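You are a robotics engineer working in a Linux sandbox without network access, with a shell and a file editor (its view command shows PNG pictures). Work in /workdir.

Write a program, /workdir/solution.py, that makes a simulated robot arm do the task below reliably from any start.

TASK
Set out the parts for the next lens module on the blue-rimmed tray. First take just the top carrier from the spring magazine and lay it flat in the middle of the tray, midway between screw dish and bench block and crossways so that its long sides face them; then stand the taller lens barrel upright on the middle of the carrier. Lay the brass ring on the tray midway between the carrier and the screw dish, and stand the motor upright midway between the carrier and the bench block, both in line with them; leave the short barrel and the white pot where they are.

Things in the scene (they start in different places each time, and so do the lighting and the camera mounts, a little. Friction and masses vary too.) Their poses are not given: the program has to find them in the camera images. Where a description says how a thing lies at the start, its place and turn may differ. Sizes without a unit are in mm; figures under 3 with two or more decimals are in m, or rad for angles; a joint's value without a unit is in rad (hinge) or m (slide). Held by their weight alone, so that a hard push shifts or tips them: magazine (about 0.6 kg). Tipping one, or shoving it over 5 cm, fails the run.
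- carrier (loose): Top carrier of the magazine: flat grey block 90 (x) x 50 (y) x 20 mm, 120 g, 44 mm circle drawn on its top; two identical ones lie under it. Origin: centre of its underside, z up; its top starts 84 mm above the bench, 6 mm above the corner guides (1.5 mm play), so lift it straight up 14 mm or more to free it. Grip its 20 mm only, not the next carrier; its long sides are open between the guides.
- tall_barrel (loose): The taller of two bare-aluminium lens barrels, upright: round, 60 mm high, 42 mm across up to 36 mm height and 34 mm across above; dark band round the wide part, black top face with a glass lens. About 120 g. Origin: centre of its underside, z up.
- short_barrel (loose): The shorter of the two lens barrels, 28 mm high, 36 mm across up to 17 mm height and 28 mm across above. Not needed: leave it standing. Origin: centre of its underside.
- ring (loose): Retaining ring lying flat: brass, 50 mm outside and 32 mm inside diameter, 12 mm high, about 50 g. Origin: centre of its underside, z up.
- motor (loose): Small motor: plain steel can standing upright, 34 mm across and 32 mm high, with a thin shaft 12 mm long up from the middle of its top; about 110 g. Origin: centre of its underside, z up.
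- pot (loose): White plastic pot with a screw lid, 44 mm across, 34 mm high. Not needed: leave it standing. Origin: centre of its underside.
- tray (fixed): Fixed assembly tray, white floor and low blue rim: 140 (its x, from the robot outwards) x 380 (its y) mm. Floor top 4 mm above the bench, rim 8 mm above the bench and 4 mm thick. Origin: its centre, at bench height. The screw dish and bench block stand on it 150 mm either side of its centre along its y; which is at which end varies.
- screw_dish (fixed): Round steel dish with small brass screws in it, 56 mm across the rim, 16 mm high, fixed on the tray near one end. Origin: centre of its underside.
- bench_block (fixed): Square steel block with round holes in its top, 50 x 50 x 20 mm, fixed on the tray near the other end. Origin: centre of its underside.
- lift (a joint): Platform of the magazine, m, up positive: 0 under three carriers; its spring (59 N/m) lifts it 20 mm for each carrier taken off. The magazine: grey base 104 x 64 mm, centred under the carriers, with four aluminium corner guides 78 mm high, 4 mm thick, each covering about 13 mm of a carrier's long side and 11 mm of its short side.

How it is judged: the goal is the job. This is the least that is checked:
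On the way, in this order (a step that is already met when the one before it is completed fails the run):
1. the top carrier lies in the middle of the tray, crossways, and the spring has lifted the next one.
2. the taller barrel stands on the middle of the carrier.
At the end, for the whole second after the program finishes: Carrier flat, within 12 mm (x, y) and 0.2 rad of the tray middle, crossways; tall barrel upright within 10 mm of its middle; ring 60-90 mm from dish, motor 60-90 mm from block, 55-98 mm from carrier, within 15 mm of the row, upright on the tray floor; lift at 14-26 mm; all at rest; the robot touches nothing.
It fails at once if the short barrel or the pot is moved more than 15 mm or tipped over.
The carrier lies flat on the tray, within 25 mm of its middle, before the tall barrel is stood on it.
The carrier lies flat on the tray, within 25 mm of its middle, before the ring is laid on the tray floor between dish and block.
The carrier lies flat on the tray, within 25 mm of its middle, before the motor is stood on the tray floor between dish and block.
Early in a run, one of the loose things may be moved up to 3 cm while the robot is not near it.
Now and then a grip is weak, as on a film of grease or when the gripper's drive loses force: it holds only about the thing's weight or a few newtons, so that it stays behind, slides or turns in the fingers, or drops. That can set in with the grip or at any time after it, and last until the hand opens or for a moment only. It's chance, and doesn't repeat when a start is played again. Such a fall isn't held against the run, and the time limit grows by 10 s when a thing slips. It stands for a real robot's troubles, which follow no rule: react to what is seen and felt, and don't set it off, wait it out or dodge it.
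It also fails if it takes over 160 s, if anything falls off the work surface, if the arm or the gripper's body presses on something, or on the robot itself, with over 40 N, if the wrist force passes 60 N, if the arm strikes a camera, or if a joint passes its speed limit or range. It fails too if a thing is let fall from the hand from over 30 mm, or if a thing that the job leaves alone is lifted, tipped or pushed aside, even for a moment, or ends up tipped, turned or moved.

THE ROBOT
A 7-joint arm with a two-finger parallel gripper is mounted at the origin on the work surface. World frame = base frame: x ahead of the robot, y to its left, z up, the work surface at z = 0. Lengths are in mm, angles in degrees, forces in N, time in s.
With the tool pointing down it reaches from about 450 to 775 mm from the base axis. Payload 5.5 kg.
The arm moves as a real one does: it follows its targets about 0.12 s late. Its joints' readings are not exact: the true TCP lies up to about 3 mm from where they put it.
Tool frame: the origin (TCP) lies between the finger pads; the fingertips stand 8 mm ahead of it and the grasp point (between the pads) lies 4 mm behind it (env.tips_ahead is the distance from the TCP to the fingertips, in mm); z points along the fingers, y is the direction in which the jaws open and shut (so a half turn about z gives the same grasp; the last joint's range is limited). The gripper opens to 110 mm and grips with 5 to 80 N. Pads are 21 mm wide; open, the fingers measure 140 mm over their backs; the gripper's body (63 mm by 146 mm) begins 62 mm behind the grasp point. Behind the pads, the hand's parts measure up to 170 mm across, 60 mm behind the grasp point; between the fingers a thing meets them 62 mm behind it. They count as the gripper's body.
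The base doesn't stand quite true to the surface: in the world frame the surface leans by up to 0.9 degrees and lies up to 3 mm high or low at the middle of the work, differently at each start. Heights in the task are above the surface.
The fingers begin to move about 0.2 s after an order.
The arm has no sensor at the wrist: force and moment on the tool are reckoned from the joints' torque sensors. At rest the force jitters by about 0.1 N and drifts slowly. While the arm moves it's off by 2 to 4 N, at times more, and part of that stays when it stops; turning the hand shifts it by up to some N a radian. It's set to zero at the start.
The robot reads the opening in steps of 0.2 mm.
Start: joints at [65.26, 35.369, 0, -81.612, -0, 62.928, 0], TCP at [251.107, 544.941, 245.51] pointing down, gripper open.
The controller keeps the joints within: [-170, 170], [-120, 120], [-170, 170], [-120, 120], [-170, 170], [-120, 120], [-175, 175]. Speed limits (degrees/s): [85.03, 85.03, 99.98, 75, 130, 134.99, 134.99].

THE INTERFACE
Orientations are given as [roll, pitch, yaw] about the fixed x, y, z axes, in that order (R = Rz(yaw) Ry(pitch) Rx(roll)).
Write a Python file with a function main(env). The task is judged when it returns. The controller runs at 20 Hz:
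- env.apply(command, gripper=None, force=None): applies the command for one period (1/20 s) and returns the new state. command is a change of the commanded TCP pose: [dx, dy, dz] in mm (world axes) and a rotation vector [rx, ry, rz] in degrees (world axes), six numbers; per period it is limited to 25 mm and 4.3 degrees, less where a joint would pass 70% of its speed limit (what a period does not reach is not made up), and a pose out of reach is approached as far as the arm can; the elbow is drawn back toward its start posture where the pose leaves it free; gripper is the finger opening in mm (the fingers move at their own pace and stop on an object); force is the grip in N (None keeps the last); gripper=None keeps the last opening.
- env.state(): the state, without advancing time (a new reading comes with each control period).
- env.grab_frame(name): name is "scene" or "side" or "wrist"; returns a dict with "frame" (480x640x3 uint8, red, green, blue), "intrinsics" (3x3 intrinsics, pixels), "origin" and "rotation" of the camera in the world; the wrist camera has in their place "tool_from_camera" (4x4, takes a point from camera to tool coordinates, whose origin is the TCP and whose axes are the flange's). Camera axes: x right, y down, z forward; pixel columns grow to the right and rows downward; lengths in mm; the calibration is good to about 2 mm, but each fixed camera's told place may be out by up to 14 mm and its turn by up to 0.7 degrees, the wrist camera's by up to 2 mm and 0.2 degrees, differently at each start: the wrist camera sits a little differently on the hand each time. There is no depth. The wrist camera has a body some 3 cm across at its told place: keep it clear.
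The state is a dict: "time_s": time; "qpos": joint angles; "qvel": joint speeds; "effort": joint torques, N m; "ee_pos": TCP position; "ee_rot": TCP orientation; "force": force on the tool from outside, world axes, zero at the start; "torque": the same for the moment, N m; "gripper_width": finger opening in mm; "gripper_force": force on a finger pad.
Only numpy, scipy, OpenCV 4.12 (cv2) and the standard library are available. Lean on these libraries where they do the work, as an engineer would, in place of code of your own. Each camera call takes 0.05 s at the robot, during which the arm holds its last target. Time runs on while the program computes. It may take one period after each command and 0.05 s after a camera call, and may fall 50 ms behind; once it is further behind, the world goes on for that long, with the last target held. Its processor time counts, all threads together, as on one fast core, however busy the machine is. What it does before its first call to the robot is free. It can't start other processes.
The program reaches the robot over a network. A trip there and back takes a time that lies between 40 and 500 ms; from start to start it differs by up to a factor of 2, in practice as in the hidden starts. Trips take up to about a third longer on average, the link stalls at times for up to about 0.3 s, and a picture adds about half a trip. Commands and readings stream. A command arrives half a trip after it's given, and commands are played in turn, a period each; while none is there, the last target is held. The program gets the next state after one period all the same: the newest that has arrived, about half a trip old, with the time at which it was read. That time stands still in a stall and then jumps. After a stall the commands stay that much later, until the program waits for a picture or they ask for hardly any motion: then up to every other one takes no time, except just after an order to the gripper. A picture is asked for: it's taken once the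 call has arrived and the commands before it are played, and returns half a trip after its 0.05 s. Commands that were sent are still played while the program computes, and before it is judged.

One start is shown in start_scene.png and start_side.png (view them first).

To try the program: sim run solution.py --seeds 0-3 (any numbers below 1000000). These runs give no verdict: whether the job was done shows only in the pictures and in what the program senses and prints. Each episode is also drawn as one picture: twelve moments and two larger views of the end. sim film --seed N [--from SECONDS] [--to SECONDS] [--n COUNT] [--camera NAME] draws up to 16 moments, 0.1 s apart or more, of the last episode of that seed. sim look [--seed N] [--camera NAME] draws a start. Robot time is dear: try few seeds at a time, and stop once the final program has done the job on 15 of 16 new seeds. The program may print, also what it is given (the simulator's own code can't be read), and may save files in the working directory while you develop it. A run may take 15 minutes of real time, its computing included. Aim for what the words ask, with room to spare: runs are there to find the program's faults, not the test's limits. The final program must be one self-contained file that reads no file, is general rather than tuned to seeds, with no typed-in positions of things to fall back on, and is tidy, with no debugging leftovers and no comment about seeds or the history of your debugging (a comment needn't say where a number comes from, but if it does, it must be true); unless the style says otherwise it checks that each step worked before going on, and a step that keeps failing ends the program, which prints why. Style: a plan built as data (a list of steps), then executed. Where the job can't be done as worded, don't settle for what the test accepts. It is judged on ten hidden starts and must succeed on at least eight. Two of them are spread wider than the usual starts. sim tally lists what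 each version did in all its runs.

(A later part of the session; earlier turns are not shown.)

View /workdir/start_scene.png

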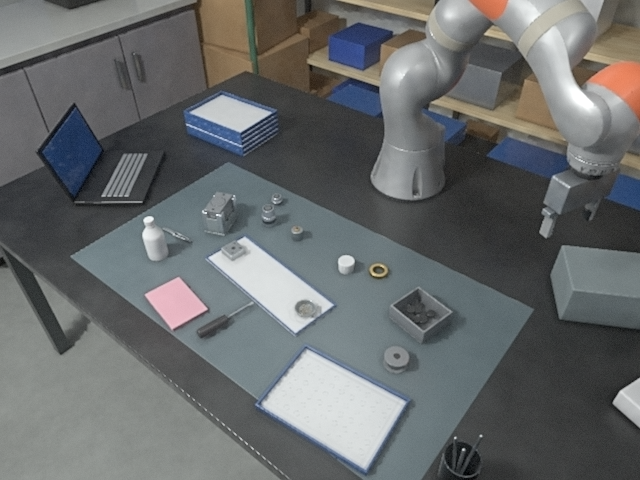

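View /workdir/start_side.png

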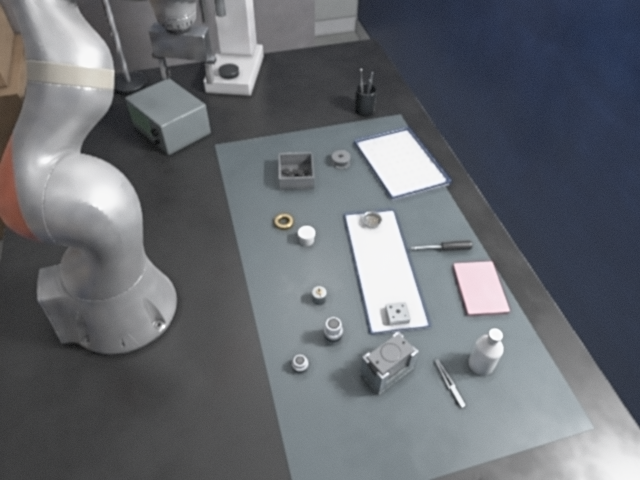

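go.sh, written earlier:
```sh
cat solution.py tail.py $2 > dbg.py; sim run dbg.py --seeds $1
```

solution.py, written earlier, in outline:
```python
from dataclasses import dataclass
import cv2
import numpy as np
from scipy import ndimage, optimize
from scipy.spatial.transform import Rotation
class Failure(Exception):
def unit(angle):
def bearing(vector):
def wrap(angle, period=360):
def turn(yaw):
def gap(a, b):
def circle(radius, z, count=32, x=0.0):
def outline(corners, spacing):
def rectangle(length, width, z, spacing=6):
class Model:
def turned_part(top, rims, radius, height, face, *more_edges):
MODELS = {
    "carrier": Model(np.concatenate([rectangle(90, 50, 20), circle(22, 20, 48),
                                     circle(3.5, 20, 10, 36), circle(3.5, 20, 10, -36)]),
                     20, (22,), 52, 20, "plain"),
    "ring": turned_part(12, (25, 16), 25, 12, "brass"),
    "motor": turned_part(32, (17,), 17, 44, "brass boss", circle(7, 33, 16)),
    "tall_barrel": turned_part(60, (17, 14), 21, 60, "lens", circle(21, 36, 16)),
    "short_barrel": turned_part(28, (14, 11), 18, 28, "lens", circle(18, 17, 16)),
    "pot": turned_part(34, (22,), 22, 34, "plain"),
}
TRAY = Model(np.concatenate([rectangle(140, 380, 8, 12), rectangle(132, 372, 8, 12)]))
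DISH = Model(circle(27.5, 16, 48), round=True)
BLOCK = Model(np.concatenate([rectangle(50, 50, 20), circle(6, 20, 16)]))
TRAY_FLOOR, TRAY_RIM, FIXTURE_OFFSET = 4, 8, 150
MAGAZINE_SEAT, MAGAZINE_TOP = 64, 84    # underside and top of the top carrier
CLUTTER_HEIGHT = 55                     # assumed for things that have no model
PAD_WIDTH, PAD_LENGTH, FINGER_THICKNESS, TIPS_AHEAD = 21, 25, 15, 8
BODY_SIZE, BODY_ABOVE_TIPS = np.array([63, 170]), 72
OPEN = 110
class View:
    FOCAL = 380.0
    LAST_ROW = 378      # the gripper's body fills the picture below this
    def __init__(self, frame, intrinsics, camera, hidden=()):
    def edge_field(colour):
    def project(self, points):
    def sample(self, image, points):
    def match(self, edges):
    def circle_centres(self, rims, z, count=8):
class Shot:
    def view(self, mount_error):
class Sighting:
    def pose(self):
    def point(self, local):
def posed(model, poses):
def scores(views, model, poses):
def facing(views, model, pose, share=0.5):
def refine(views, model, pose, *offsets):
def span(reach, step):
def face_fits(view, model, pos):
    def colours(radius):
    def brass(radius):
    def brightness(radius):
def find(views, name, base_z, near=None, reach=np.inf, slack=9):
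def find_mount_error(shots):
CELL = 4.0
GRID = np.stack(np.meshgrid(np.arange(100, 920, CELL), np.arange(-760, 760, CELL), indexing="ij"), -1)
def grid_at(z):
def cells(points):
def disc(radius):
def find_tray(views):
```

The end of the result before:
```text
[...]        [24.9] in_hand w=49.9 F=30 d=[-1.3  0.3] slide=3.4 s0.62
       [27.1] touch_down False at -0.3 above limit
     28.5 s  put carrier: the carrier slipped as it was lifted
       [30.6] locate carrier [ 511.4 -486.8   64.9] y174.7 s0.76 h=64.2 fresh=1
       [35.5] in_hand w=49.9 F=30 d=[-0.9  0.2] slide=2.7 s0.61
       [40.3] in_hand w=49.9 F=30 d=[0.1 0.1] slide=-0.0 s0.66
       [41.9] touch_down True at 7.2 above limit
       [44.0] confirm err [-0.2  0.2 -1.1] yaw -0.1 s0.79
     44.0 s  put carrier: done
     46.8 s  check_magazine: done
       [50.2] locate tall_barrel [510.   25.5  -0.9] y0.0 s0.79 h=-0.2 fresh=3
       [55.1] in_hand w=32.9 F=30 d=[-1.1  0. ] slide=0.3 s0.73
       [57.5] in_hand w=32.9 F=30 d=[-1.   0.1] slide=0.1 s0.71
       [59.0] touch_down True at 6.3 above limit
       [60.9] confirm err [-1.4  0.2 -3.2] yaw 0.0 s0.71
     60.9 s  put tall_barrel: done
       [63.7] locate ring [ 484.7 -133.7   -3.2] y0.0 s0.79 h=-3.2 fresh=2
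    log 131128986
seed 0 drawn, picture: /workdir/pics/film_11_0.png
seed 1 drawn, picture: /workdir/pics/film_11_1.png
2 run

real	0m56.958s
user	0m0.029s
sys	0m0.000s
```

```bash
cd /workdir; cat > lg.py <<'E'
import pickle,sys,numpy as np,cv2
np.set_printoptions(precision=1,suppress=True,linewidth=220)
L=pickle.load(open(f'logs/{sys.argv[1]}.pk','rb'));S=np.array(L['st'])
if sys.argv[2]=='s':
    a,b=map(float,sys.argv[3:5]);k=int(sys.argv[5]) if len(sys.argv)>5 else 1
    for r in S[(S[:,0]>=a)&(S[:,0]<=b)][::k]: print('%.2f'%r[0],r[1:5],r[5:8],r[8:11],r[11:13],r[13:].round())
else:
    a,b=map(float,sys.argv[3:5]);I=[]
    for t,s in L['shots']:
        if a<=t<=b:
            i=s['frame'][:400,:,::-1].copy();cv2.putText(i,'%.1f'%t,(5,25),0,.8,(0,255,255),2);I.append(i)
    while len(I)%3:I.append(0*I[0])
    cv2.imwrite('m.png',np.vstack([np.hstack(I[i:i+3]) for i in range(0,len(I),3)]))
E
ls logs; python3 lg.py 105258249 s 22.5 27.3 2; echo;  python3 lg.py 105258249 s 32.6 35;python3 lg.py 105258249 s 59 61 2; python3 lg.py 105258249 i 14 90; python3 lg.py 131128986 s 64.5 67
```

View /workdir/m.png

```text
105258249.pk
131128986.pk
22.52 [461.9 433.7 145.4 192.4] [461.9 433.6 151. ] [ 4.6 -3.2  0. ] [66.1  0. ] [ 39.  46.   6. -78.  -6.  56.  34.]
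22.62 [461.9 433.7 137.  192.4] [461.9 433.6 151. ] [ 4.7 -3.4  0. ] [66.1  0. ] [ 39.  46.   6. -78.  -5.  56.  34.]
22.73 [461.9 433.7 125.  192.4] [461.9 433.7 150.8] [ 4.6 -3.5 -0.1] [66.1  0. ] [ 40.  46.   6. -78.  -5.  56.  34.]
22.82 [461.9 433.7 114.6 192.4] [461.9 433.7 148.9] [ 4.8 -1.8  1. ] [66.1  0. ] [ 40.  46.   6. -78.  -5.  56.  34.]
22.93 [461.9 433.7 108.  192.4] [462.  433.7 142.9] [ 4.2 -2.9  0.4] [66.1  0. ] [ 40.  47.   5. -78.  -5.  55.  34.]
23.02 [461.9 433.7 105.  192.4] [462.  433.7 134.4] [ 4.3 -4.6  1. ] [66.1  0. ] [ 40.  47.   5. -78.  -5.  54.  34.]
23.12 [461.9 433.7 104.7 192.4] [461.9 433.7 123.1] [ 4.1 -3.6 -0.1] [66.1  0. ] [ 40.  48.   5. -79.  -5.  53.  34.]
23.23 [461.9 433.7 103.  192.4] [461.8 433.6 113.1] [ 3.9 -2.3  0. ] [66.1  0. ] [ 40.  49.   5. -79.  -5.  52.  34.]
23.32 [461.9 433.7 100.2 192.4] [461.8 433.6 107.8] [ 4.8 -2.9 -1.3] [66.1  0. ] [ 40.  50.   5. -79.  -4.  52.  34.]
23.43 [461.9 433.7  96.  192.4] [461.8 433.6 105.4] [ 4.6 -3.3 -0.4] [66.1  0. ] [ 41.  50.   4. -79.  -4.  51.  34.]
23.53 [461.9 433.7  91.5 192.4] [461.9 433.6 104.2] [ 4.5 -3.   0.5] [66.1  0. ] [ 41.  50.   4. -79.  -4.  51.  34.]
23.63 [461.9 433.7  87.9 192.4] [461.9 433.7 102.2] [ 4.3 -4.5  0.1] [66.1  0. ] [ 41.  50.   4. -79.  -4.  51.  33.]
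23.73 [461.9 433.7  85.5 192.4] [461.9 433.7  99.2] [ 4.2 -4.6  0.5] [66.1  0. ] [ 41.  50.   4. -79.  -4.  51.  33.]
23.81 [461.9 433.7  84.5 192.4] [461.9 433.7  95.8] [ 4.6 -3.6 -0. ] [66.1  0. ] [ 41.  51.   4. -79.  -4.  50.  33.]
23.93 [461.9 433.7  84.5 192.4] [461.9 433.6  90.9] [ 4.6 -3.2 -0.9] [66.1  0. ] [ 41.  51.   4. -79.  -4.  50.  33.]
24.02 [461.9 433.7  84.5 192.4] [461.8 433.6  87.8] [ 4.7 -3.4 -1.7] [66.1  0. ] [ 41.  51.   3. -79.  -4.  50.  33.]
24.06 [461.9 433.7  84.5 192.4] [461.8 433.6  86.7] [ 5.1 -3.8 -2.2] [66.1  0. ] [ 41.  52.   3. -79.  -3.  50.  33.]
24.06 [461.9 433.7  84.5 192.4] [461.8 433.6  86.7] [ 5.1 -3.8 -2.2] [66.1  0. ] [ 41.  52.   3. -79.  -3.  50.  33.]
24.33 [461.9 433.7  84.5 192.4] [461.9 433.6  84.5] [ 5.9 -4.2 -0.5] [66.1  0. ] [ 41.  52.   3. -79.  -3.  49.  33.]
24.41 [461.9 433.7  84.5 192.4] [461.9 433.6  84.5] [ 5.7 -4.  -0.4] [66.1  0. ] [ 41.  52.   3. -79.  -3.  49.  33.]
24.53 [461.9 433.7  84.5 192.4] [461.9 433.6  84.5] [ 5.7 -4.2 -0.4] [66.1  0. ] [ 41.  52.   3. -79.  -3.  49.  33.]
24.62 [461.9 433.7  84.5 192.4] [461.9 433.6  84.5] [ 5.9 -4.2 -0.4] [66.1  0. ] [ 42.  52.   3. -79.  -3.  49.  33.]
24.73 [461.9 433.7  84.5 192.4] [461.9 433.7  84.5] [ 5.6 -4.2 -0.4] [66.1  0. ] [ 42.  52.   3. -79.  -3.  49.  33.]
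24.82 [461.9 433.7  84.5 192.4] [461.9 433.6  84.5] [ 5.7 -4.  -0.5] [66.1  0. ] [ 42.  52.   3. -79.  -3.  49.  33.]
24.93 [461.9 433.7  84.5 192.4] [461.9 433.6  84.5] [ 6.1 -4.3  0. ] [49.9 30. ] [ 42.  52.   2. -79.  -3.  49.  32.]
25.02 [461.9 433.7  84.5 192.4] [461.9 433.7  84.5] [ 5.8 -4.1 -0.5] [49.9 30. ] [ 42.  52.   2. -79.  -2.  49.  32.]
25.13 [461.9 433.7  84.5 192.4] [461.9 433.6  84.5] [ 5.7 -4.  -0.5] [49.9 30. ] [ 42.  52.   2. -79.  -2.  49.  32.]
25.23 [461.9 433.7  84.5 192.4] [461.9 433.6  84.5] [ 5.7 -4.1 -0.5] [49.9 30. ] [ 42.  52.   2. -79.  -2.  49.  32.]
25.32 [461.9 433.7  84.5 192.4] [461.9 433.6  84.5] [ 5.6 -3.9 -0.4] [49.9 30. ] [ 42.  52.   2. -79.  -2.  49.  32.]
25.43 [461.9 433.7  84.5 192.4] [461.9 433.6  84.5] [ 5.6 -4.1 -0.7] [49.9 30. ] [ 42.  52.   2. -79.  -2.  49.  32.]
25.52 [461.9 433.7  85.4 192.4] [461.9 433.7  84.5] [ 5.8 -4.1 -0.5] [49.9 30. ] [ 42.  52.   2. -79.  -2.  49.  32.]
25.63 [461.9 433.7  87.7 192.4] [461.9 433.6  84.5] [ 5.7 -4.2 -0.4] [49.9 30. ] [ 42.  52.   2. -79.  -2.  49.  32.]
25.73 [461.9 433.7  91.2 192.4] [461.9 433.7  84.5] [ 5.7 -4.2 -0.3] [49.9 30. ] [ 42.  52.   2. -79.  -2.  49.  32.]
25.83 [461.9 433.7  95.7 192.4] [461.9 433.6  84.5] [ 5.8 -4.2 -0.5] [49.9 30. ] [ 42.  52.   2. -79.  -2.  49.  32.]
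25.93 [461.9 433.7 100.2 192.4] [461.9 433.6  85.3] [ 5.7 -4.4 -0.6] [49.9 30. ] [ 42.  52.   2. -79.  -2.  49.  32.]
26.02 [461.9 433.7 104.7 192.4] [461.8 433.6  87.1] [ 5.5 -3.4 -0.2] [49.9 30. ] [ 42.  51.   2. -79.  -2.  50.  32.]
26.13 [461.9 433.7 109.  192.4] [461.8 433.6  90.5] [ 5.1 -4.3 -1.6] [49.9 30. ] [ 42.  51.   2. -79.  -2.  50.  32.]
26.23 [461.9 433.7 112.1 192.4] [461.8 433.6  94.3] [ 4.2 -4.2 -2.3] [49.9 30. ] [ 42.  51.   1. -79.  -2.  50.  32.]
26.32 [461.9 433.7 113.9 192.4] [461.9 433.6  98.4] [ 3.7 -4.2 -2.6] [49.9 30. ] [ 42.  50.   1. -79.  -2.  51.  32.]
26.43 [461.9 433.7 114.5 192.4] [461.8 433.6 103.3] [ 3.5 -4.8 -1.9] [49.9 30. ] [ 42.  50.   1. -79.  -1.  51.  32.]
26.52 [461.9 433.7 114.5 192.4] [461.9 433.6 107.6] [ 4.1 -3.5 -2. ] [49.9 30. ] [ 42.  50.   1. -79.  -1.  51.  32.]
26.62 [461.9 433.7 114.5 192.4] [461.9 433.6 111. ] [ 3.8 -4.8 -3.2] [49.9 30. ] [ 42.  49.   1. -79.  -1.  52.  32.]

32.63 [618.6 -83.9  30.2 171.3] [618.6 -83.9  32.7] [ 4.8 -5.9 -1.4] [49.9 30. ] [ -7.  56.  -1. -81.   1.  44.   0.]
32.69 [618.6 -83.9  28.8 171.3] [618.6 -83.9  32.5] [ 4.4 -5.6 -0.7] [49.9 30. ] [ -7.  56.  -1. -81.   1.  44.   0.]
32.74 [618.6 -83.9  27.5 171.3] [618.6 -83.9  32.1] [ 4.8 -4.9 -0.4] [49.9 30. ] [ -7.  56.  -1. -80.   1.  44.   0.]
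32.79 [618.6 -83.9  26.2 171.3] [618.6 -83.8  31.3] [ 4.  -6.2 -0.1] [49.9 30. ] [ -7.  56.  -1. -80.   1.  44.   0.]
32.84 [618.6 -83.9  24.8 171.3] [618.6 -83.9  30.1] [ 3.6 -5.5 -0.3] [49.9 30. ] [ -7.  56.  -1. -80.   1.  44.   0.]
32.89 [618.6 -83.9  23.9 171.3] [618.6 -83.9  28.9] [ 3.4 -5.7 -0.2] [49.9 30. ] [ -7.  56.  -1. -80.   1.  43.   0.]
32.94 [618.6 -83.9  23.4 171.3] [618.6 -83.9  27.6] [ 3.4 -6.1 -0.5] [49.9 30. ] [ -7.  56.  -1. -80.   1.  43.   0.]
32.98 [618.6 -83.9  23.4 171.3] [618.6 -83.9  26.6] [ 4.1 -6.1  0.4] [49.9 30. ] [ -7.  56.  -1. -80.   1.  43.   0.]
33.02 [618.6 -83.9  23.4 171.3] [618.6 -83.9  25.6] [ 4.3 -5.4 -0.5] [49.9 30. ] [ -7.  56.  -1. -80.   1.  43.   0.]
33.08 [618.6 -83.9  23.4 171.3] [618.5 -83.9  24.5] [ 5.  -5.7 -0.2] [49.9 30. ] [ -7.  57.  -1. -80.   1.  43.   0.]
33.13 [618.6 -83.9  23.4 171.3] [618.5 -83.9  23.8] [ 4.9 -5.1 -0.8] [49.9 30. ] [ -7.  57.  -1. -80.   1.  43.   0.]
33.19 [618.6 -83.9  23.4 171.3] [618.5 -83.9  23.5] [ 5.3 -5.5 -0.1] [49.9 30. ] [ -7.  57.  -1. -80.   1.  43.   0.]
33.23 [618.6 -83.9  23.  171.3] [618.5 -83.9  23.4] [ 5.1 -5.6 -0.1] [49.9 30. ] [ -7.  57.  -1. -80.   1.  43.   0.]
33.29 [618.6 -83.9  22.7 171.3] [618.5 -83.9  23.4] [ 5.  -5.5 -0.2] [49.9 30. ] [ -7.  57.  -1. -80.   1.  43.   0.]
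33.34 [618.6 -83.9  22.3 171.3] [618.6 -83.9  23.3] [ 5.2 -5.5 -0.1] [49.9 30. ] [ -7.  57.  -1. -80.   1.  43.   0.]
33.39 [618.6 -83.9  22.  171.3] [618.6 -83.9  23.2] [ 5.1 -5.2  0.2] [49.9 30. ] [ -7.  57.  -1. -80.   1.  43.   0.]
33.43 [618.6 -83.9  21.6 171.3] [618.6 -83.9  23.1] [ 5.4 -5.7  0.2] [49.9 30. ] [ -7.  57.  -1. -80.   1.  43.   0.]
33.48 [618.6 -83.9  21.3 171.3] [618.6 -83.9  22.8] [ 4.9 -5.2 -0.4] [49.9 30. ] [ -7.  57.  -1. -80.   1.  43.   0.]
33.54 [618.6 -83.9  20.9 171.3] [618.6 -83.9  22.4] [ 4.6 -5.1 -0.9] [49.9 30. ] [ -7.  57.  -1. -80.   1.  43.   0.]
33.58 [618.6 -83.9  20.6 171.3] [618.6 -83.9  22.1] [ 4.6 -5.4 -1. ] [49.9 30. ] [ -7.  57.  -1. -80.   1.  43.   0.]
33.64 [618.6 -83.9  20.2 171.3] [618.6 -83.9  21.7] [ 5.  -5.3 -1.3] [49.9 30. ] [ -7.  57.  -1. -80.   1.  43.   0.]
33.67 [618.6 -83.9  19.9 171.3] [618.6 -83.9  21.5] [ 5.2 -5.4 -1.2] [49.9 30. ] [ -7.  57.  -1. -80.   1.  43.   0.]
33.73 [618.6 -83.9  19.5 171.3] [618.6 -83.9  21.1] [ 4.9 -5.1 -1.1] [49.9 30. ] [ -7.  57.  -1. -80.   1.  43.   0.]
33.79 [618.6 -83.9  19.2 171.3] [618.6 -83.9  20.6] [ 5.1 -5.4 -0.9] [49.9 30. ] [ -7.  57.  -1. -80.   1.  43.   0.]
33.84 [618.6 -83.9  18.8 171.3] [618.6 -83.9  20.3] [ 5.3 -5.7 -0.8] [49.9 30. ] [ -7.  57.  -1. -80.   1.  43.   0.]
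33.88 [618.6 -83.9  18.5 171.3] [618.6 -83.9  20. ] [ 4.8 -5.9 -0.5] [49.9 30. ] [ -7.  57.  -1. -80.   1.  43.   0.]
33.94 [618.6 -83.9  18.1 171.3] [618.6 -83.9  19.7] [ 2.1 -5.3 13.4] [49.9 30. ] [ -7.  57.  -1. -80.   1.  43.   0.]
33.99 [618.6 -83.9  20.  171.3] [618.7 -83.9  19.6] [-0.  -5.3 21.9] [49.9 30. ] [ -7.  57.  -1. -80.   1.  43.   0.]
34.04 [618.6 -83.9  20.  171.3] [618.8 -83.9  19.6] [-2.2 -4.9 31.9] [49.9 30. ] [ -7.  57.  -1. -80.   1.  43.   0.]
34.08 [618.6 -83.9  20.  171.3] [618.9 -83.9  19.5] [-5.4 -4.5 41.1] [49.9 30.1] [ -7.  57.  -1. -80.   1.  43.   0.]
34.14 [618.6 -83.9  20.  171.3] [618.9 -83.9  19.7] [ 2.5 -5.9 11.3] [49.9 30. ] [ -7.  57.  -1. -80.   1.  43.   0.]
34.19 [618.6 -83.9  20.  171.3] [618.8 -83.9  19.8] [ 5.3 -6.1  0.6] [49.9 30. ] [ -7.  57.  -1. -80.   1.  43.   0.]
34.23 [618.6 -83.9  20.  171.3] [618.7 -83.9  19.8] [ 4.9 -6.1 -0.7] [49.9 30. ] [ -7.  57.  -1. -80.   1.  43.   0.]
34.29 [618.6 -83.9  20.  171.3] [618.6 -83.9  19.9] [ 5.  -6.1 -0.7] [49.9 30. ] [ -7.  57.  -1. -80.   1.  43.   0.]
34.34 [618.6 -83.9  20.  171.3] [618.6 -83.9  19.9] [ 5.4 -6.1  0.4] [56.4  0. ] [ -7.  57.  -1. -80.   1.  43.   1.]
34.39 [618.6 -83.9  20.  171.3] [618.6 -83.9  20. ] [ 5.3 -6.3  0.4] [62.7  0. ] [ -7.  57.  -1. -80.   1.  43.   1.]
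34.44 [618.6 -83.9  20.  171.3] [618.6 -83.9  20. ] [ 5.4 -6.4  0.3] [64.9  0. ] [ -7.  57.  -1. -80.   1.  43.   1.]
34.48 [618.6 -83.9  20.9 171.3] [618.6 -83.9  20. ] [ 5.4 -6.3  0.4] [65.6  0. ] [ -7.  57.  -1. -80.   1.  43.   1.]
34.54 [618.6 -83.9  22.8 171.3] [618.6 -83.9  20. ] [ 5.3 -6.2  0.6] [65.8  0. ] [ -7.  57.  -1. -80.   1.  43.   1.]
34.59 [618.6 -83.9  25.6 171.3] [618.6 -83.9  20. ] [ 5.3 -6.3  0.1] [66.1  0. ] [ -7.  57.  -0. -80.   1.  43.   1.]
34.62 [618.6 -83.9  29.3 171.3] [618.6 -83.9  20.1] [ 5.3 -6.2 -0.1] [66.1  0. ] [ -7.  57.  -0. -80.   1.  43.   1.]
34.69 [618.6 -83.9  33.9 171.3] [618.5 -83.9  21.1] [ 5.  -5.7  0.7] [66.1  0. ] [ -7.  57.  -0. -80.   1.  43.   1.]
34.73 [618.6 -83.9  39.5 171.3] [618.5 -83.9  22.1] [ 5.4 -5.9 -0.9] [66.1  0. ] [ -7.  57.  -0. -80.   1.  43.   1.]
34.78 [618.6 -83.9  46.  171.3] [618.5 -83.9  24.8] [ 6.  -6.7 -1.4] [66.1  0. ] [ -7.  56.  -0. -80.   1.  43.   1.]
34.83 [618.6 -83.9  52.5 171.3] [618.5 -83.9  27.5] [ 5.4 -6.6 -1.4] [66.1  0. ] [ -7.  56.  -0. -80.   1.  43.   1.]
34.88 [618.6 -83.9  59.  171.3] [618.5 -83.9  32.3] [ 5.6 -5.8 -2.4] [66.1  0. ] [ -7.  56.  -0. -80.   1.  44.   1.]
34.94 [618.6 -83.9  65.5 171.3] [618.5 -83.9  38.4] [ 6.3 -5.6 -2.9] [66.1  0. ] [ -7.  55.  -0. -81.   1.  44.   1.]
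34.98 [618.6 -83.9  72.  171.3] [618.5 -83.9  43.3] [ 5.4 -5.3 -1.8] [66.1  0. ] [ -7.  55.  -0. -81.   1.  45.   1.]
59.00 [392.2 337.7  25.4 220.9] [392.1 337.7  30.1] [ 1.5 -0.  -0.3] [66.1  0. ] [  39.   47.    2. -101.   -3.   32.    2.]
59.11 [392.2 337.7  21.4 220.9] [392.2 337.7  28.4] [ 1.5 -0.7  0.1] [66.1  0. ] [  39.   47.    2. -101.   -3.   31.    2.]
59.18 [392.2 337.7  18.  220.9] [392.2 337.7  26.5] [ 1.6 -0.5  0. ] [66.1  0. ] [  39.   47.    2. -101.   -3.   31.    2.]
59.31 [392.2 337.7  16.  220.9] [392.2 337.7  22. ] [ 2.7 -0.2 -1.3] [66.1  0. ] [  39.   48.    2. -101.   -3.   31.    2.]
59.41 [392.2 337.7  15.3 220.9] [392.1 337.7  18.7] [ 3.3 -0.1 -0.4] [66.1  0. ] [  39.   48.    2. -101.   -3.   30.    2.]
59.51 [392.2 337.7  15.3 220.9] [392.1 337.7  16.5] [ 2.9 -0.3 -0.8] [66.1  0. ] [  39.   49.    2. -101.   -3.   30.    2.]
59.60 [392.2 337.7  15.3 220.9] [392.1 337.7  15.5] [ 2.5 -0.4  0.3] [66.1  0. ] [  39.   49.    2. -101.   -2.   30.    2.]
59.71 [392.2 337.7  15.3 220.9] [392.1 337.7  15.3] [ 2.6 -0.1 -0.1] [66.1  0. ] [  40.   49.    2. -101.   -2.   30.    2.]
59.80 [392.2 337.7  15.3 220.9] [392.1 337.7  15.3] [ 2.7 -0.3 -0.1] [66.1  0. ] [  40.   49.    2. -101.   -2.   30.    2.]
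59.91 [392.2 337.7  15.3 220.9] [392.1 337.7  15.2] [ 2.9 -0.2 -0.1] [66.1  0. ] [  40.   49.    1. -101.   -2.   30.    2.]
60.00 [392.2 337.7  15.3 220.9] [392.2 337.7  15.2] [ 2.9 -0.3 -0.4] [48.9 30.1] [  40.   49.    1. -101.   -2.   30.    2.]
60.11 [392.2 337.7  15.3 220.9] [392.1 337.7  15.2] [ 3.  -0.5 -0.2] [48.9 30. ] [  40.   49.    1. -101.   -2.   30.    1.]
60.19 [392.2 337.7  15.3 220.9] [392.2 337.7  15.2] [ 3.1 -0.3 -0.3] [48.9 30. ] [  40.   49.    1. -101.   -2.   30.    1.]
60.30 [392.2 337.7  15.3 220.9] [392.1 337.7  15.2] [ 2.9 -0.2 -0.1] [48.9 30. ] [  40.   49.    1. -101.   -2.   30.    1.]
60.40 [392.2 337.7  15.3 220.9] [392.2 337.7  15.2] [ 2.8 -0.3 -0.3] [48.9 30. ] [  40.   49.    1. -101.   -2.   30.    1.]
60.51 [392.2 337.7  15.3 220.9] [392.2 337.7  15.2] [ 3.  -0.3 -0.2] [48.9 30. ] [  40.   49.    1. -101.   -2.   30.    1.]
60.60 [392.2 337.7  15.3 220.9] [392.1 337.7  15.2] [ 2.8 -0.3 -0.4] [48.9 30. ] [  40.   49.    1. -101.   -2.   30.    1.]
60.68 [392.2 337.7  15.6 220.9] [392.2 337.7  15.2] [ 3.  -0.4 -0.3] [48.9 30. ] [  40.   49.    1. -101.   -2.   30.    1.]
60.80 [392.2 337.7  17.2 220.9] [392.1 337.7  15.2] [ 2.9 -0.4 -0.6] [48.9 30. ] [  40.   49.    1. -101.   -2.   30.    1.]
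60.90 [392.2 337.7  19.9 220.9] [392.1 337.7  15.6] [ 3.2 -0.4 -0.9] [48.9 30. ] [  40.   49.    1. -101.   -2.   30.    1.]
64.53 [ 484.7 -133.7  129.9  164.5] [ 484.5 -133.8  130. ] [-5.5 -0.2  1.2] [66.8  0. ] [ -14.   35.   -2. -104.    2.   41.   -1.]
64.58 [ 484.7 -133.7  129.   164.5] [ 484.6 -133.7  129.9] [-5.6 -0.   1. ] [66.3  0. ] [ -14.   35.   -2. -104.    2.   41.   -1.]
64.64 [ 484.7 -133.7  127.2  164.5] [ 484.6 -133.7  130. ] [-5.6 -0.2  1. ] [66.1  0. ] [ -14.   35.   -2. -104.    2.   41.   -1.]
64.69 [ 484.7 -133.7  124.4  164.5] [ 484.7 -133.7  129.9] [-5.7 -0.   1.4] [66.1  0. ] [ -14.   35.   -2. -104.    2.   41.   -1.]
64.74 [ 484.7 -133.7  120.7  164.5] [ 484.7 -133.7  129.6] [-5.9  0.2  1.8] [66.1  0. ] [ -14.   35.   -2. -104.    2.   41.   -1.]
64.78 [ 484.7 -133.7  116.   164.5] [ 484.7 -133.7  128.8] [-5.9  0.   2.1] [66.1  0. ] [ -14.   35.   -2. -104.    2.   41.   -1.]
64.84 [ 484.7 -133.7  110.4  164.5] [ 484.7 -133.7  126.8] [-5.4  1.1  2.4] [66.1  0. ] [ -14.   35.   -2. -104.    2.   41.   -1.]
64.89 [ 484.7 -133.7  103.9  164.5] [ 484.8 -133.7  124.1] [-4.7  1.2  2.1] [66.1  0. ] [ -14.   35.   -2. -104.    2.   41.   -1.]
64.93 [ 484.7 -133.7   97.4  164.5] [ 484.8 -133.7  121.2] [-5.6  0.6  1.9] [66.1  0. ] [ -14.   36.   -2. -104.    2.   40.   -1.]
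64.99 [ 484.7 -133.7   90.9  164.5] [ 484.8 -133.7  115.9] [-5.6  1.7  1.4] [66.1  0. ] [ -14.   36.   -2. -104.    2.   40.   -1.]
65.04 [ 484.7 -133.7   84.4  164.5] [ 484.8 -133.7  110.5] [-5.4  1.1  2.3] [66.1  0. ] [ -14.   37.   -2. -104.    2.   39.   -1.]
65.09 [ 484.7 -133.7   77.9  164.5] [ 484.8 -133.7  104.5] [-6.   1.6  0.4] [66.1  0. ] [ -14.   37.   -2. -104.    2.   38.   -1.]
65.14 [ 484.7 -133.7   71.4  164.5] [ 484.8 -133.7   98.2] [-5.4  1.7 -0.1] [66.1  0. ] [ -14.   38.   -2. -104.    2.   37.   -1.]
65.19 [ 484.7 -133.7   64.9  164.5] [ 484.7 -133.7   91.8] [-5.5  0.2  0.4] [66.1  0. ] [ -14.   39.   -2. -104.    2.   37.   -1.]
65.23 [ 484.7 -133.7   58.4  164.5] [ 484.7 -133.7   86.4] [-5.4  0.3  1.4] [66.1  0. ] [ -14.   39.   -2. -104.    2.   36.   -1.]
65.29 [ 484.7 -133.7   51.9  164.5] [ 484.7 -133.7   78.8] [-5.4  2.   0.6] [66.1  0. ] [ -14.   40.   -2. -104.    2.   35.   -1.]
65.33 [ 484.7 -133.7   45.4  164.5] [ 484.7 -133.7   73.4] [-5.2  1.4 -0.3] [66.1  0. ] [ -14.   41.   -1. -104.    2.   35.   -1.]
65.39 [ 484.7 -133.7   39.4  164.5] [ 484.7 -133.7   65.8] [-5.8  1.4  0.4] [66.1  0. ] [ -14.   42.   -1. -104.    2.   34.   -1.]
65.44 [ 484.7 -133.7   34.3  164.5] [ 484.7 -133.7   59.3] [-6.7  0.5  0.9] [66.1  0. ] [ -14.   42.   -1. -104.    2.   33.   -1.]
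65.49 [ 484.7 -133.7   30.2  164.5] [ 484.7 -133.7   52.8] [-6.4  1.6  1.3] [66.1  0. ] [ -14.   43.   -1. -104.    2.   32.   -1.]
65.53 [ 484.7 -133.7   26.9  164.5] [ 484.7 -133.7   48.6] [-5.9  1.3  0.5] [66.1  0. ] [ -14.   44.   -1. -104.    2.   32.   -1.]
65.58 [ 484.7 -133.7   24.6  164.5] [ 484.7 -133.7   41.6] [-5.5  1.3 -0.4] [66.1  0. ] [ -14.   45.   -1. -104.    2.   31.   -1.]
65.64 [ 484.7 -133.7   23.2  164.5] [ 484.6 -133.7   35.6] [-6.1  2.3 -0.3] [66.1  0. ] [ -15.   45.   -1. -104.    2.   31.   -1.]
65.68 [ 484.7 -133.7   22.8  164.5] [ 484.6 -133.7   32. ] [-6.2  1.8  0.2] [66.1  0. ] [ -15.   46.   -1. -104.    2.   30.   -1.]
65.74 [ 484.7 -133.7   22.5  164.5] [ 484.6 -133.7   28. ] [-5.5  1.6 -0.1] [66.1  0. ] [ -15.   46.   -1. -104.    2.   30.   -1.]
65.79 [ 484.7 -133.7   21.8  164.5] [ 484.6 -133.7   25.6] [-6.8  0.3 -0.2] [66.1  0. ] [ -15.   47.   -1. -104.    2.   30.   -1.]
65.84 [ 484.7 -133.7   20.9  164.5] [ 484.6 -133.7   24.1] [-7.   0.1  0.1] [66.1  0. ] [ -15.   47.   -1. -104.    2.   29.   -1.]
65.88 [ 484.7 -133.7   19.6  164.5] [ 484.6 -133.7   23.4] [-6.9  0.1  0.7] [66.1  0. ] [ -15.   47.   -1. -104.    2.   29.   -1.]
65.94 [ 484.7 -133.7   18.   164.5] [ 484.6 -133.7   22.5] [-6.3 -0.3  0.7] [66.1  0. ] [ -15.   47.   -1. -104.    2.   29.   -1.]
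65.99 [ 484.7 -133.7   16.   164.5] [ 484.7 -133.7   21.8] [-6.  -0.4  0.4] [66.1  0. ] [ -15.   47.   -1. -104.    2.   29.   -1.]
66.04 [ 484.7 -133.7   13.9  164.5] [ 484.7 -133.7   20.8] [-5.6 -0.3  0.4] [66.1  0. ] [ -15.   47.   -1. -104.    1.   29.   -1.]
66.08 [ 484.7 -133.7   12.1  164.5] [ 484.7 -133.7   19.8] [-5.9 -0.   0.7] [66.1  0. ] [ -15.   47.   -1. -104.    1.   29.   -1.]
66.14 [ 484.7 -133.7   10.6  164.5] [ 484.7 -133.7   17.9] [-5.5  0.8  1. ] [66.1  0. ] [ -15.   47.   -1. -104.    1.   29.   -1.]
66.17 [ 484.7 -133.7    9.4  164.5] [ 484.7 -133.7   16.7] [-5.7  0.3  1.5] [66.1  0. ] [ -15.   48.   -1. -104.    1.   29.   -1.]
66.23 [ 484.7 -133.7    8.5  164.5] [ 484.7 -133.7   14.5] [-5.2  1.4  0.6] [66.1  0. ] [ -15.   48.   -1. -104.    1.   28.   -1.]
66.29 [ 484.7 -133.7    8.   164.5] [ 484.7 -133.7   12.5] [-5.5  0.9  0.2] [66.1  0. ] [ -15.   48.   -1. -104.    1.   28.   -1.]
66.33 [ 484.7 -133.7    7.8  164.5] [ 484.6 -133.7   11.2] [-5.9  1.1  0.6] [66.1  0. ] [ -15.   48.   -1. -104.    1.   28.   -1.]
66.38 [ 484.7 -133.7    7.8  164.5] [ 484.6 -133.7    9.9] [-6.7  1.   0.9] [66.1  0. ] [ -15.   48.   -1. -104.    1.   28.   -1.]
66.43 [ 484.7 -133.7    7.8  164.5] [ 484.7 -133.7    9.2] [-16.9   6.1  56.4] [66.1 28.1] [ -15.   49.   -1. -103.    1.   28.   -1.]
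```

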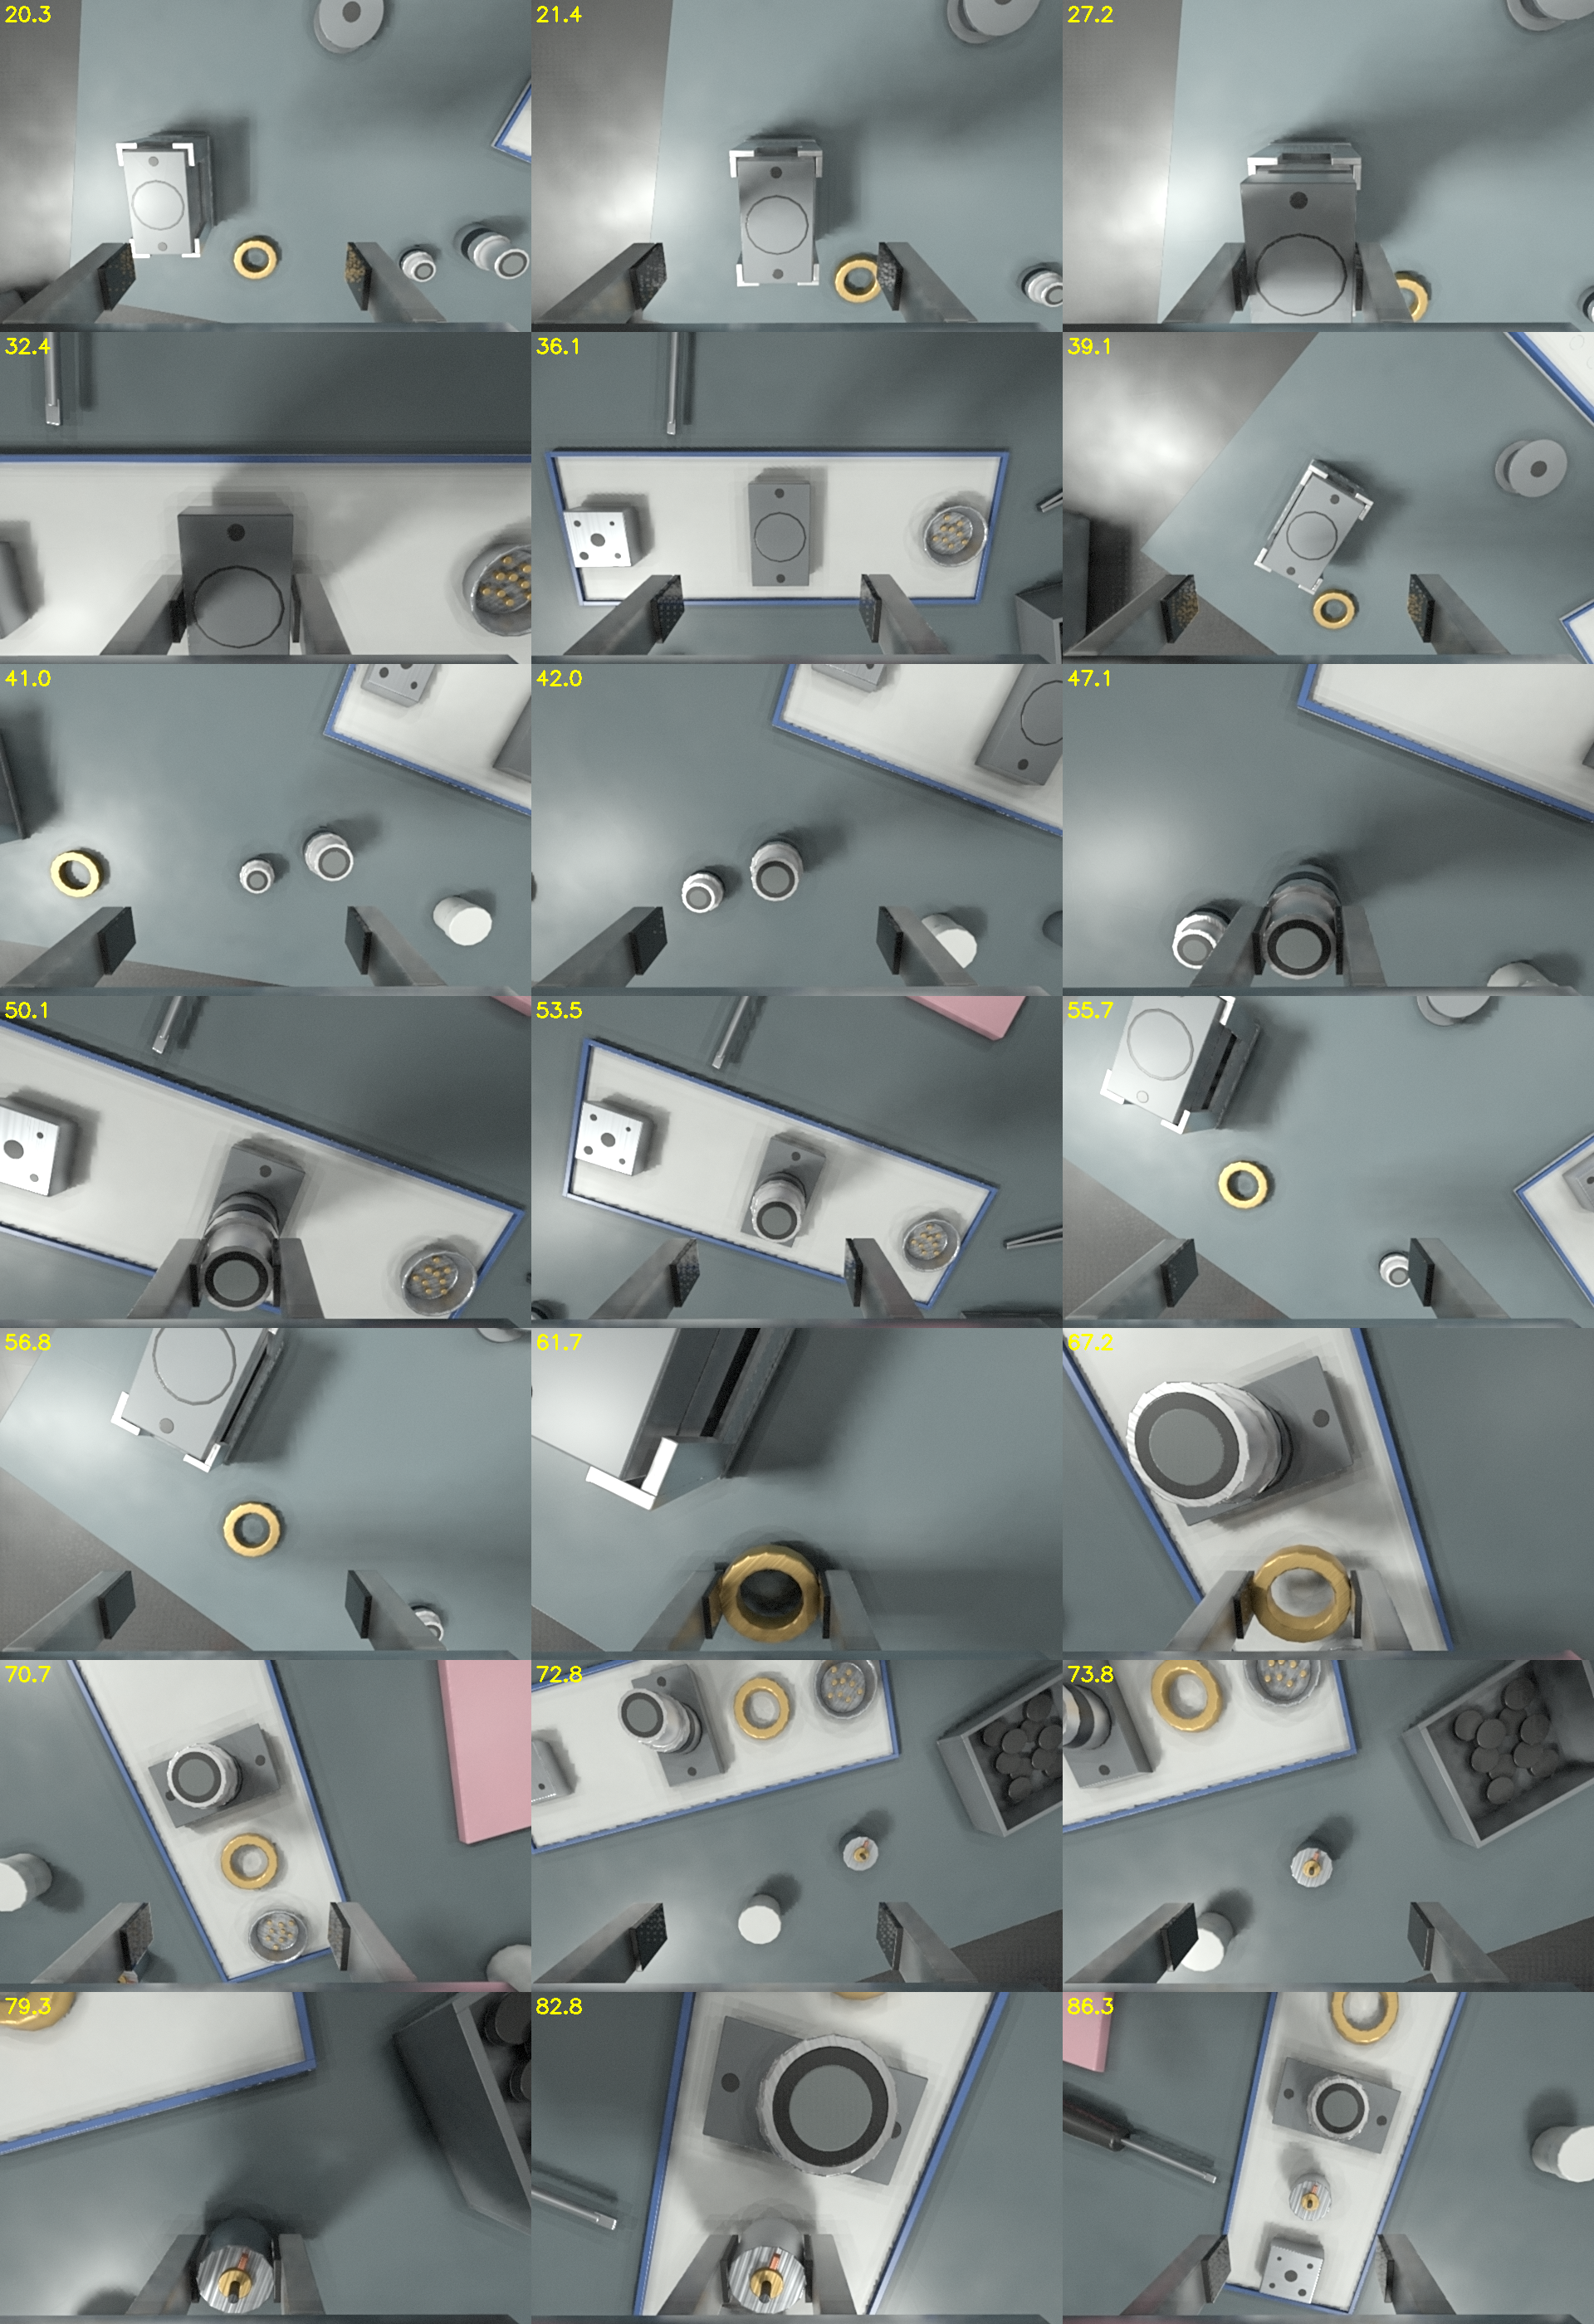

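```bash
cd /workdir; cat > ba.py <<'E'
from solution import *
import pickle,glob,time
np.set_printoptions(precision=2,suppress=True,linewidth=200)
runs=[]
for fn in sorted(glob.glob('data/*.pk')):
    S=[]
    for n,f,s in pickle.load(open(fn,'rb'))[2:]:
        T=np.eye(4);T[:3,:3]=Rotation.from_euler('xyz',s['ee_rot'],degrees=True).as_matrix();T[:3,3]=s['ee_pos']
        S.append(Shot(f['frame'],f['intrinsics'],f['tool_from_camera'],T,s['gripper_width']))
    runs.append(S)
for fn in sorted(glob.glob('logs/*.pk')): runs.append([Shot(**s) for t,s in pickle.load(open(fn,'rb'))['shots'][:11]])
obs=[];pts=[];names=[];ME=[]
for ri,S in enumerate(runs):
    ME.append(find_mount_error(S[:7]))
    V=[s.view(np.zeros(3)) for s in S];tr,bl=find_tray(V[:9])
    T={n:(MODELS[n],find(V[:9],n,tr.pos[2]+64*(n=='carrier'))) for n in MODELS};T['block']=(Model(BLOCK.edges,20),bl)
    for n,(m,f) in T.items():
        if n=='ring' or not f: continue
        o=[]
        for s,v in zip(S,V):
            if not facing([v],m,f.pose,.9): continue
            g=refine([v],m,f.pose,span(3,1),span(3,1),[0],[0])
            if g.score<.6: continue
            C=s.tool@s.mount;p=s.intrinsics@(C[:3,:3].T@(g.pos+[0,0,m.top]-C[:3,3]));o.append((ri,len(pts),s,p[:2]/p[2]))
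        if len(o)>=2: obs+=o;pts.append(f.pos+[0,0,m.top]);names.append((ri,n,m.top+64*(n=='carrier')+4*(n=='block')))
pickle.dump((obs,pts,names,ME),open('ba.pk','wb'))
E
python3 ba.py; cat > ba2.py <<'E'
from solution import *
import pickle
np.set_printoptions(precision=2,suppress=True,linewidth=200)
obs,pts,names,ME=pickle.load(open('ba.pk','rb'));pts=np.array(pts);NR=len(ME);print(len(obs),len(pts))
ri=np.array([o[0] for o in obs]);pi=np.array([o[1] for o in obs]);T=np.array([o[2].tool for o in obs]);uv=np.array([o[3] for o in obs]);M=obs[0][2].mount;K=obs[0][2].intrinsics
def res(x,use):
    g=x[:7]*use;m=x[7:7+6*NR].reshape(-1,6);P=pts+x[7+6*NR:].reshape(-1,3)
    q=np.einsum('nji,nj->ni',T[:,:3,:3],P[pi]-T[:,:3,3])-M[:3,3]-m[ri,:3]
    c=Rotation.from_rotvec(m[ri,3:]+g[4:7],degrees=True).apply(q@M[:3,:3]);n=c[:,:2]/c[:,2:]
    n=n*(1+g[3]*.01*(n**2).sum(1,keepdims=True))
    return np.r_[(n*(K[0,0]+g[0])+K[:2,2]+g[1:3]-uv).ravel(),(m/[1.2,1.2,1.2,.15,.15,.15]).ravel()*.3,x[:7]*.001]
for use in ([0]*7,[1,1,1,0,0,0,0],[0,0,0,1,0,0,0],[1,1,1,1,0,0,0],[1]*7):
    r=optimize.least_squares(res,np.zeros(7+6*NR+pts.size),args=(np.array(use),),loss='soft_l1',f_scale=.4,max_nfev=25)
    print(use,r.x[:7],'cost %.1f'%r.cost,'med',np.median(abs(r.fun[:uv.size])))
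    P=pts+r.x[7+6*NR:].reshape(-1,3)
    print({n:np.mean([P[i,2]-t for i,(a,b,t) in enumerate(names) if b==n]).round(1) for n in set(b for a,b,t in names)})
print(np.c_[r.x[7:7+6*NR].reshape(-1,6),ME])
E
python3 ba2.py | sed 's/np.float64//g'
```

```text
187 57
[0, 0, 0, 0, 0, 0, 0] [0. 0. 0. 0. 0. 0. 0.] cost 29.9 med 0.0766051812320967
{'motor': (1.8), 'pot': (1.5), 'block': (0.9), 'carrier': (4.1), 'tall_barrel': (1.0), 'short_barrel': (1.6)}
[1, 1, 1, 0, 0, 0, 0] [ 0.63 -1.23 -2.26  0.   -0.   -0.   -0.  ] cost 29.1 med 0.06981691368963538
{'motor': (2.7), 'pot': (2.5), 'block': (1.9), 'carrier': (4.6), 'tall_barrel': (1.8), 'short_barrel': (2.6)}
[0, 0, 0, 1, 0, 0, 0] [ 0.    0.    0.   -0.09 -0.   -0.    0.  ] cost 29.8 med 0.07760489210413368
{'motor': (1.9), 'pot': (1.6), 'block': (1.1), 'carrier': (4.2), 'tall_barrel': (1.1), 'short_barrel': (1.7)}
[1, 1, 1, 1, 0, 0, 0] [ 1.11 -1.23 -2.31 -0.19 -0.   -0.    0.  ] cost 29.0 med 0.07038665941338706
{'motor': (2.4), 'pot': (2.0), 'block': (1.7), 'carrier': (4.4), 'tall_barrel': (1.5), 'short_barrel': (2.3)}
[1, 1, 1, 1, 1, 1, 1] [ 1.34  0.29 -1.26 -0.13  0.14 -0.17  0.39] cost 27.4 med 0.061997676477645314
{'motor': (2.0), 'pot': (1.7), 'block': (1.0), 'carrier': (3.9), 'tall_barrel': (1.1), 'short_barrel': (1.8)}
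[[ 0.29 -0.23 -0.   -0.04  0.07  0.   -0.31  1.42 -1.31]
 [ 0.46 -0.49 -0.    0.03 -0.01 -0.02 -0.48  1.07 -1.51]
 [ 1.14 -0.23  0.    0.06  0.07  0.1  -1.85  0.62  0.01]
 [-0.22  0.02 -0.   -0.03  0.05  0.11  1.12  0.91 -0.17]
 [ 0.16  0.25 -0.    0.03  0.01 -0.03 -0.42  0.44 -1.94]
 [ 0.13  0.25 -0.    0.06 -0.08  0.    0.25  2.2  -1.52]
 [ 0.46  0.12 -0.    0.04 -0.01 -0.06 -0.6   1.06  0.93]
 [ 0.31 -0.9  -0.    0.07  0.09  0.14  0.05  1.8  -1.26]
 [-1.64 -0.14  0.   -0.1  -0.05 -0.1   0.65  0.41 -1.27]
 [-0.76 -0.33  0.   -0.14 -0.18 -0.15  0.53  2.48 -0.94]]
```

```bash
cd /workdir; cat > cal.py <<'E'
def _main(env):
    job=Job(env); job.survey(); arm=job.arm
    for n in ('motor','ring'):
        job.locate(n,None); t=job.things[n]; yaw,room=job.grasp_yaw(n,None)
        arm.set_jaws(GRIPS[n].width+12); arm.follow(job.hover_pose(n,t.pos,yaw),150)
        obs=job.obstacles(without=n)
        if hand_room(obs,t.pos,yaw,0,GRIPS[n].width+12)<4: print('skip'); arm.set_jaws(OPEN); continue
        arm.move_z(max(job.bench_z(t.pos),t.pos[2])+8+6,100); arm.settle(); arm.rest(4); f0=arm.state['force'][2]
        while arm.state['force'][2]-f0<3 and arm.pose[2]>-5: arm.step(arm.pose-[0,0,.07,0])
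        z=arm.state['ee_pos'][2]-8
        print('TOUCH',n,'surface %.1f  fit %+.1f plane %+.1f mountz %.1f'%(z,t.pos[2]-z,job.bench_z(t.pos)-z,job.mount_error[2])); _L.setdefault('touch',[]).append((n,t.pos[:2],z))
        arm.move_z(140,130); arm.set_jaws(OPEN)
E
rm logs/*; sh go.sh 1-4 cal.py | cut -c1-420
```

```text
seed 1: ran (42.06 s, 4.23 s of it while the program computed)
  peaks (forces smoothed over 0.04 s; joint_speed as a share of its limit): {'wrist_N': 13.18, 'joint_speed': 0.42}
  printed:
       [12.8] survey mount [ 0.5  2.5 -1. ] tray [653.6 -25.7  -1.1] y7.4 s0.71 plane [  -7.7   -2.8 3298.4] carri [ 511.5 -487.    67. ] y174.6 s0.77 ring [ 484.1 -133.9   -1.4] y0.0 s0.85 motor [331.  304.9   0.4] y0.0 s0.72 tall_ [510.3  25.3  -0.1] y0.0 s0.78 short [ 413.8 -131.6    0.3] y0.0 s0.78 pot [435.3 -30.5  -0.6] y0.0 s0.89
       [21.1] locate motor [330.4 304.1  -1.6] y0.0 s0.72 h=-1.6 fresh=0
    TOUCH motor surface 3.2  fit -4.8 plane -3.2 mountz -1.0
       [32.1] locate ring [ 484.7 -134.    -2.5] y0.0 s0.79 h=-2.5 fresh=3
    TOUCH ring surface 1.5  fit -4.1 plane -1.6 mountz -1.0
    log 131128986
seed 2: ran (40.6 s, 4.01 s of it while the program computed)
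  peaks (forces smoothed over 0.04 s; joint_speed as a share of its limit): {'wrist_N': 15.7, 'joint_speed': 0.41}
  printed:
       [13.0] survey mount [ 1.1  0.8 -0.1] tray [ 669.8 -123.9   -5. ] y-7.8 s0.65 plane [    3.7     9.2 -3127.3] carri [590.4 291.3  67.5] y174.8 s0.67 ring [397.8 288.9   0.1] y0.0 s0.84 motor [530.1 -38.4  -1.5] y0.0 s0.64 tall_ [ 465.4 -109.2   -1.7] y0.0 s0.75 short [ 366.  -249.1   -4.2] y0.0 s0.76 pot [465.5  92.5  -0.6] y0.0 s0.86
       [19.9] locate motor [528.8 -36.9  -3.1] y0.0 s0.66 h=-1.6 fresh=2
    TOUCH motor surface 0.7  fit -3.8 plane -2.2 mountz -0.1
       [31.1] locate ring [396.  288.6   0.4] y0.0 s0.83 h=-0.5 fresh=1
    TOUCH ring surface 3.6  fit -3.2 plane -2.6 mountz -0.1
    log 128952322
seed 3: ran (39.71 s, 4.11 s of it while the program computed)
  peaks (forces smoothed over 0.04 s; joint_speed as a share of its limit): {'wrist_N': 12.6, 'joint_speed': 0.41}
  printed:
       [12.9] survey mount [-0.7  0.9 -1.5] tray [543.7 -23.8  -4.4] y1.0 s0.79 plane [    1.      3.6 -4428.2] carri [422.9 445.1  63.3] y1.2 s0.75 ring [452.3 224.9  -4.2] y0.0 s0.83 motor [426.5 -37.5  -3.7] y0.0 s0.68 tall_ [ 392.6 -133.2   -4.6] y0.0 s0.79 short [ 410.9 -220.1   -4.8] y0.0 s0.77 pot [371.  259.1  -3.7] y0.0 s0.86
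       [19.5] locate motor [425.7 -37.5  -5.6] y0.0 s0.71 h=-1.5 fresh=2
    TOUCH motor surface -2.4  fit -3.2 plane -1.8 mountz -1.5
       [30.5] locate ring [452.3 225.5  -5.8] y0.0 s0.78 h=-2.6 fresh=1
    TOUCH ring surface -0.6  fit -5.2 plane -2.6 mountz -1.5
    log 123014466
seed 4: ran (41.88 s, 4.42 s of it while the program computed)
  peaks (forces smoothed over 0.04 s; joint_speed as a share of its limit): {'wrist_N': 18.76, 'joint_speed': 0.41}
  printed:
       [13.5] survey mount [-0.7  1.   1.1] tray [ 578.8 -107.6    2.6] y172.5 s0.77 plane [  -8.7   -2.3 6933. ] carri [450.1 420.8  67.3] y35.2 s0.73 ring [446.9  98.5   2.3] y0.0 s0.87 motor [ 449.  -109.9    3. ] y0.0 s0.72 tall_ [ 365.1 -317.8    5.2] y0.0 s0.80 short [450.1 175.9   2.8] y0.0 s0.80 pot [360.8 230.4   2.8] y0.0 s0.90
       [20.2] locate motor [ 448.9 -109.6    2.3] y0.0 s0.72 h=-1.0 fresh=2
    TOUCH motor surface 5.0  fit -2.7 plane -1.7 mountz 1.1
       [31.4] locate ring [446.8  98.5   1.4] y0.0 s0.82 h=-1.5 fresh=3
    TOUCH ring surface 4.4  fit -3.0 plane -1.6 mountz 1.1
    log 129292704
seed 1 drawn, picture: /workdir/pics/film_15_1.png
seed 2 drawn, picture: /workdir/pics/film_15_2.png
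seed 3 drawn, picture: /workdir/pics/film_15_3.png
seed 4 drawn, picture: /workdir/pics/film_15_4.png
4 run
```

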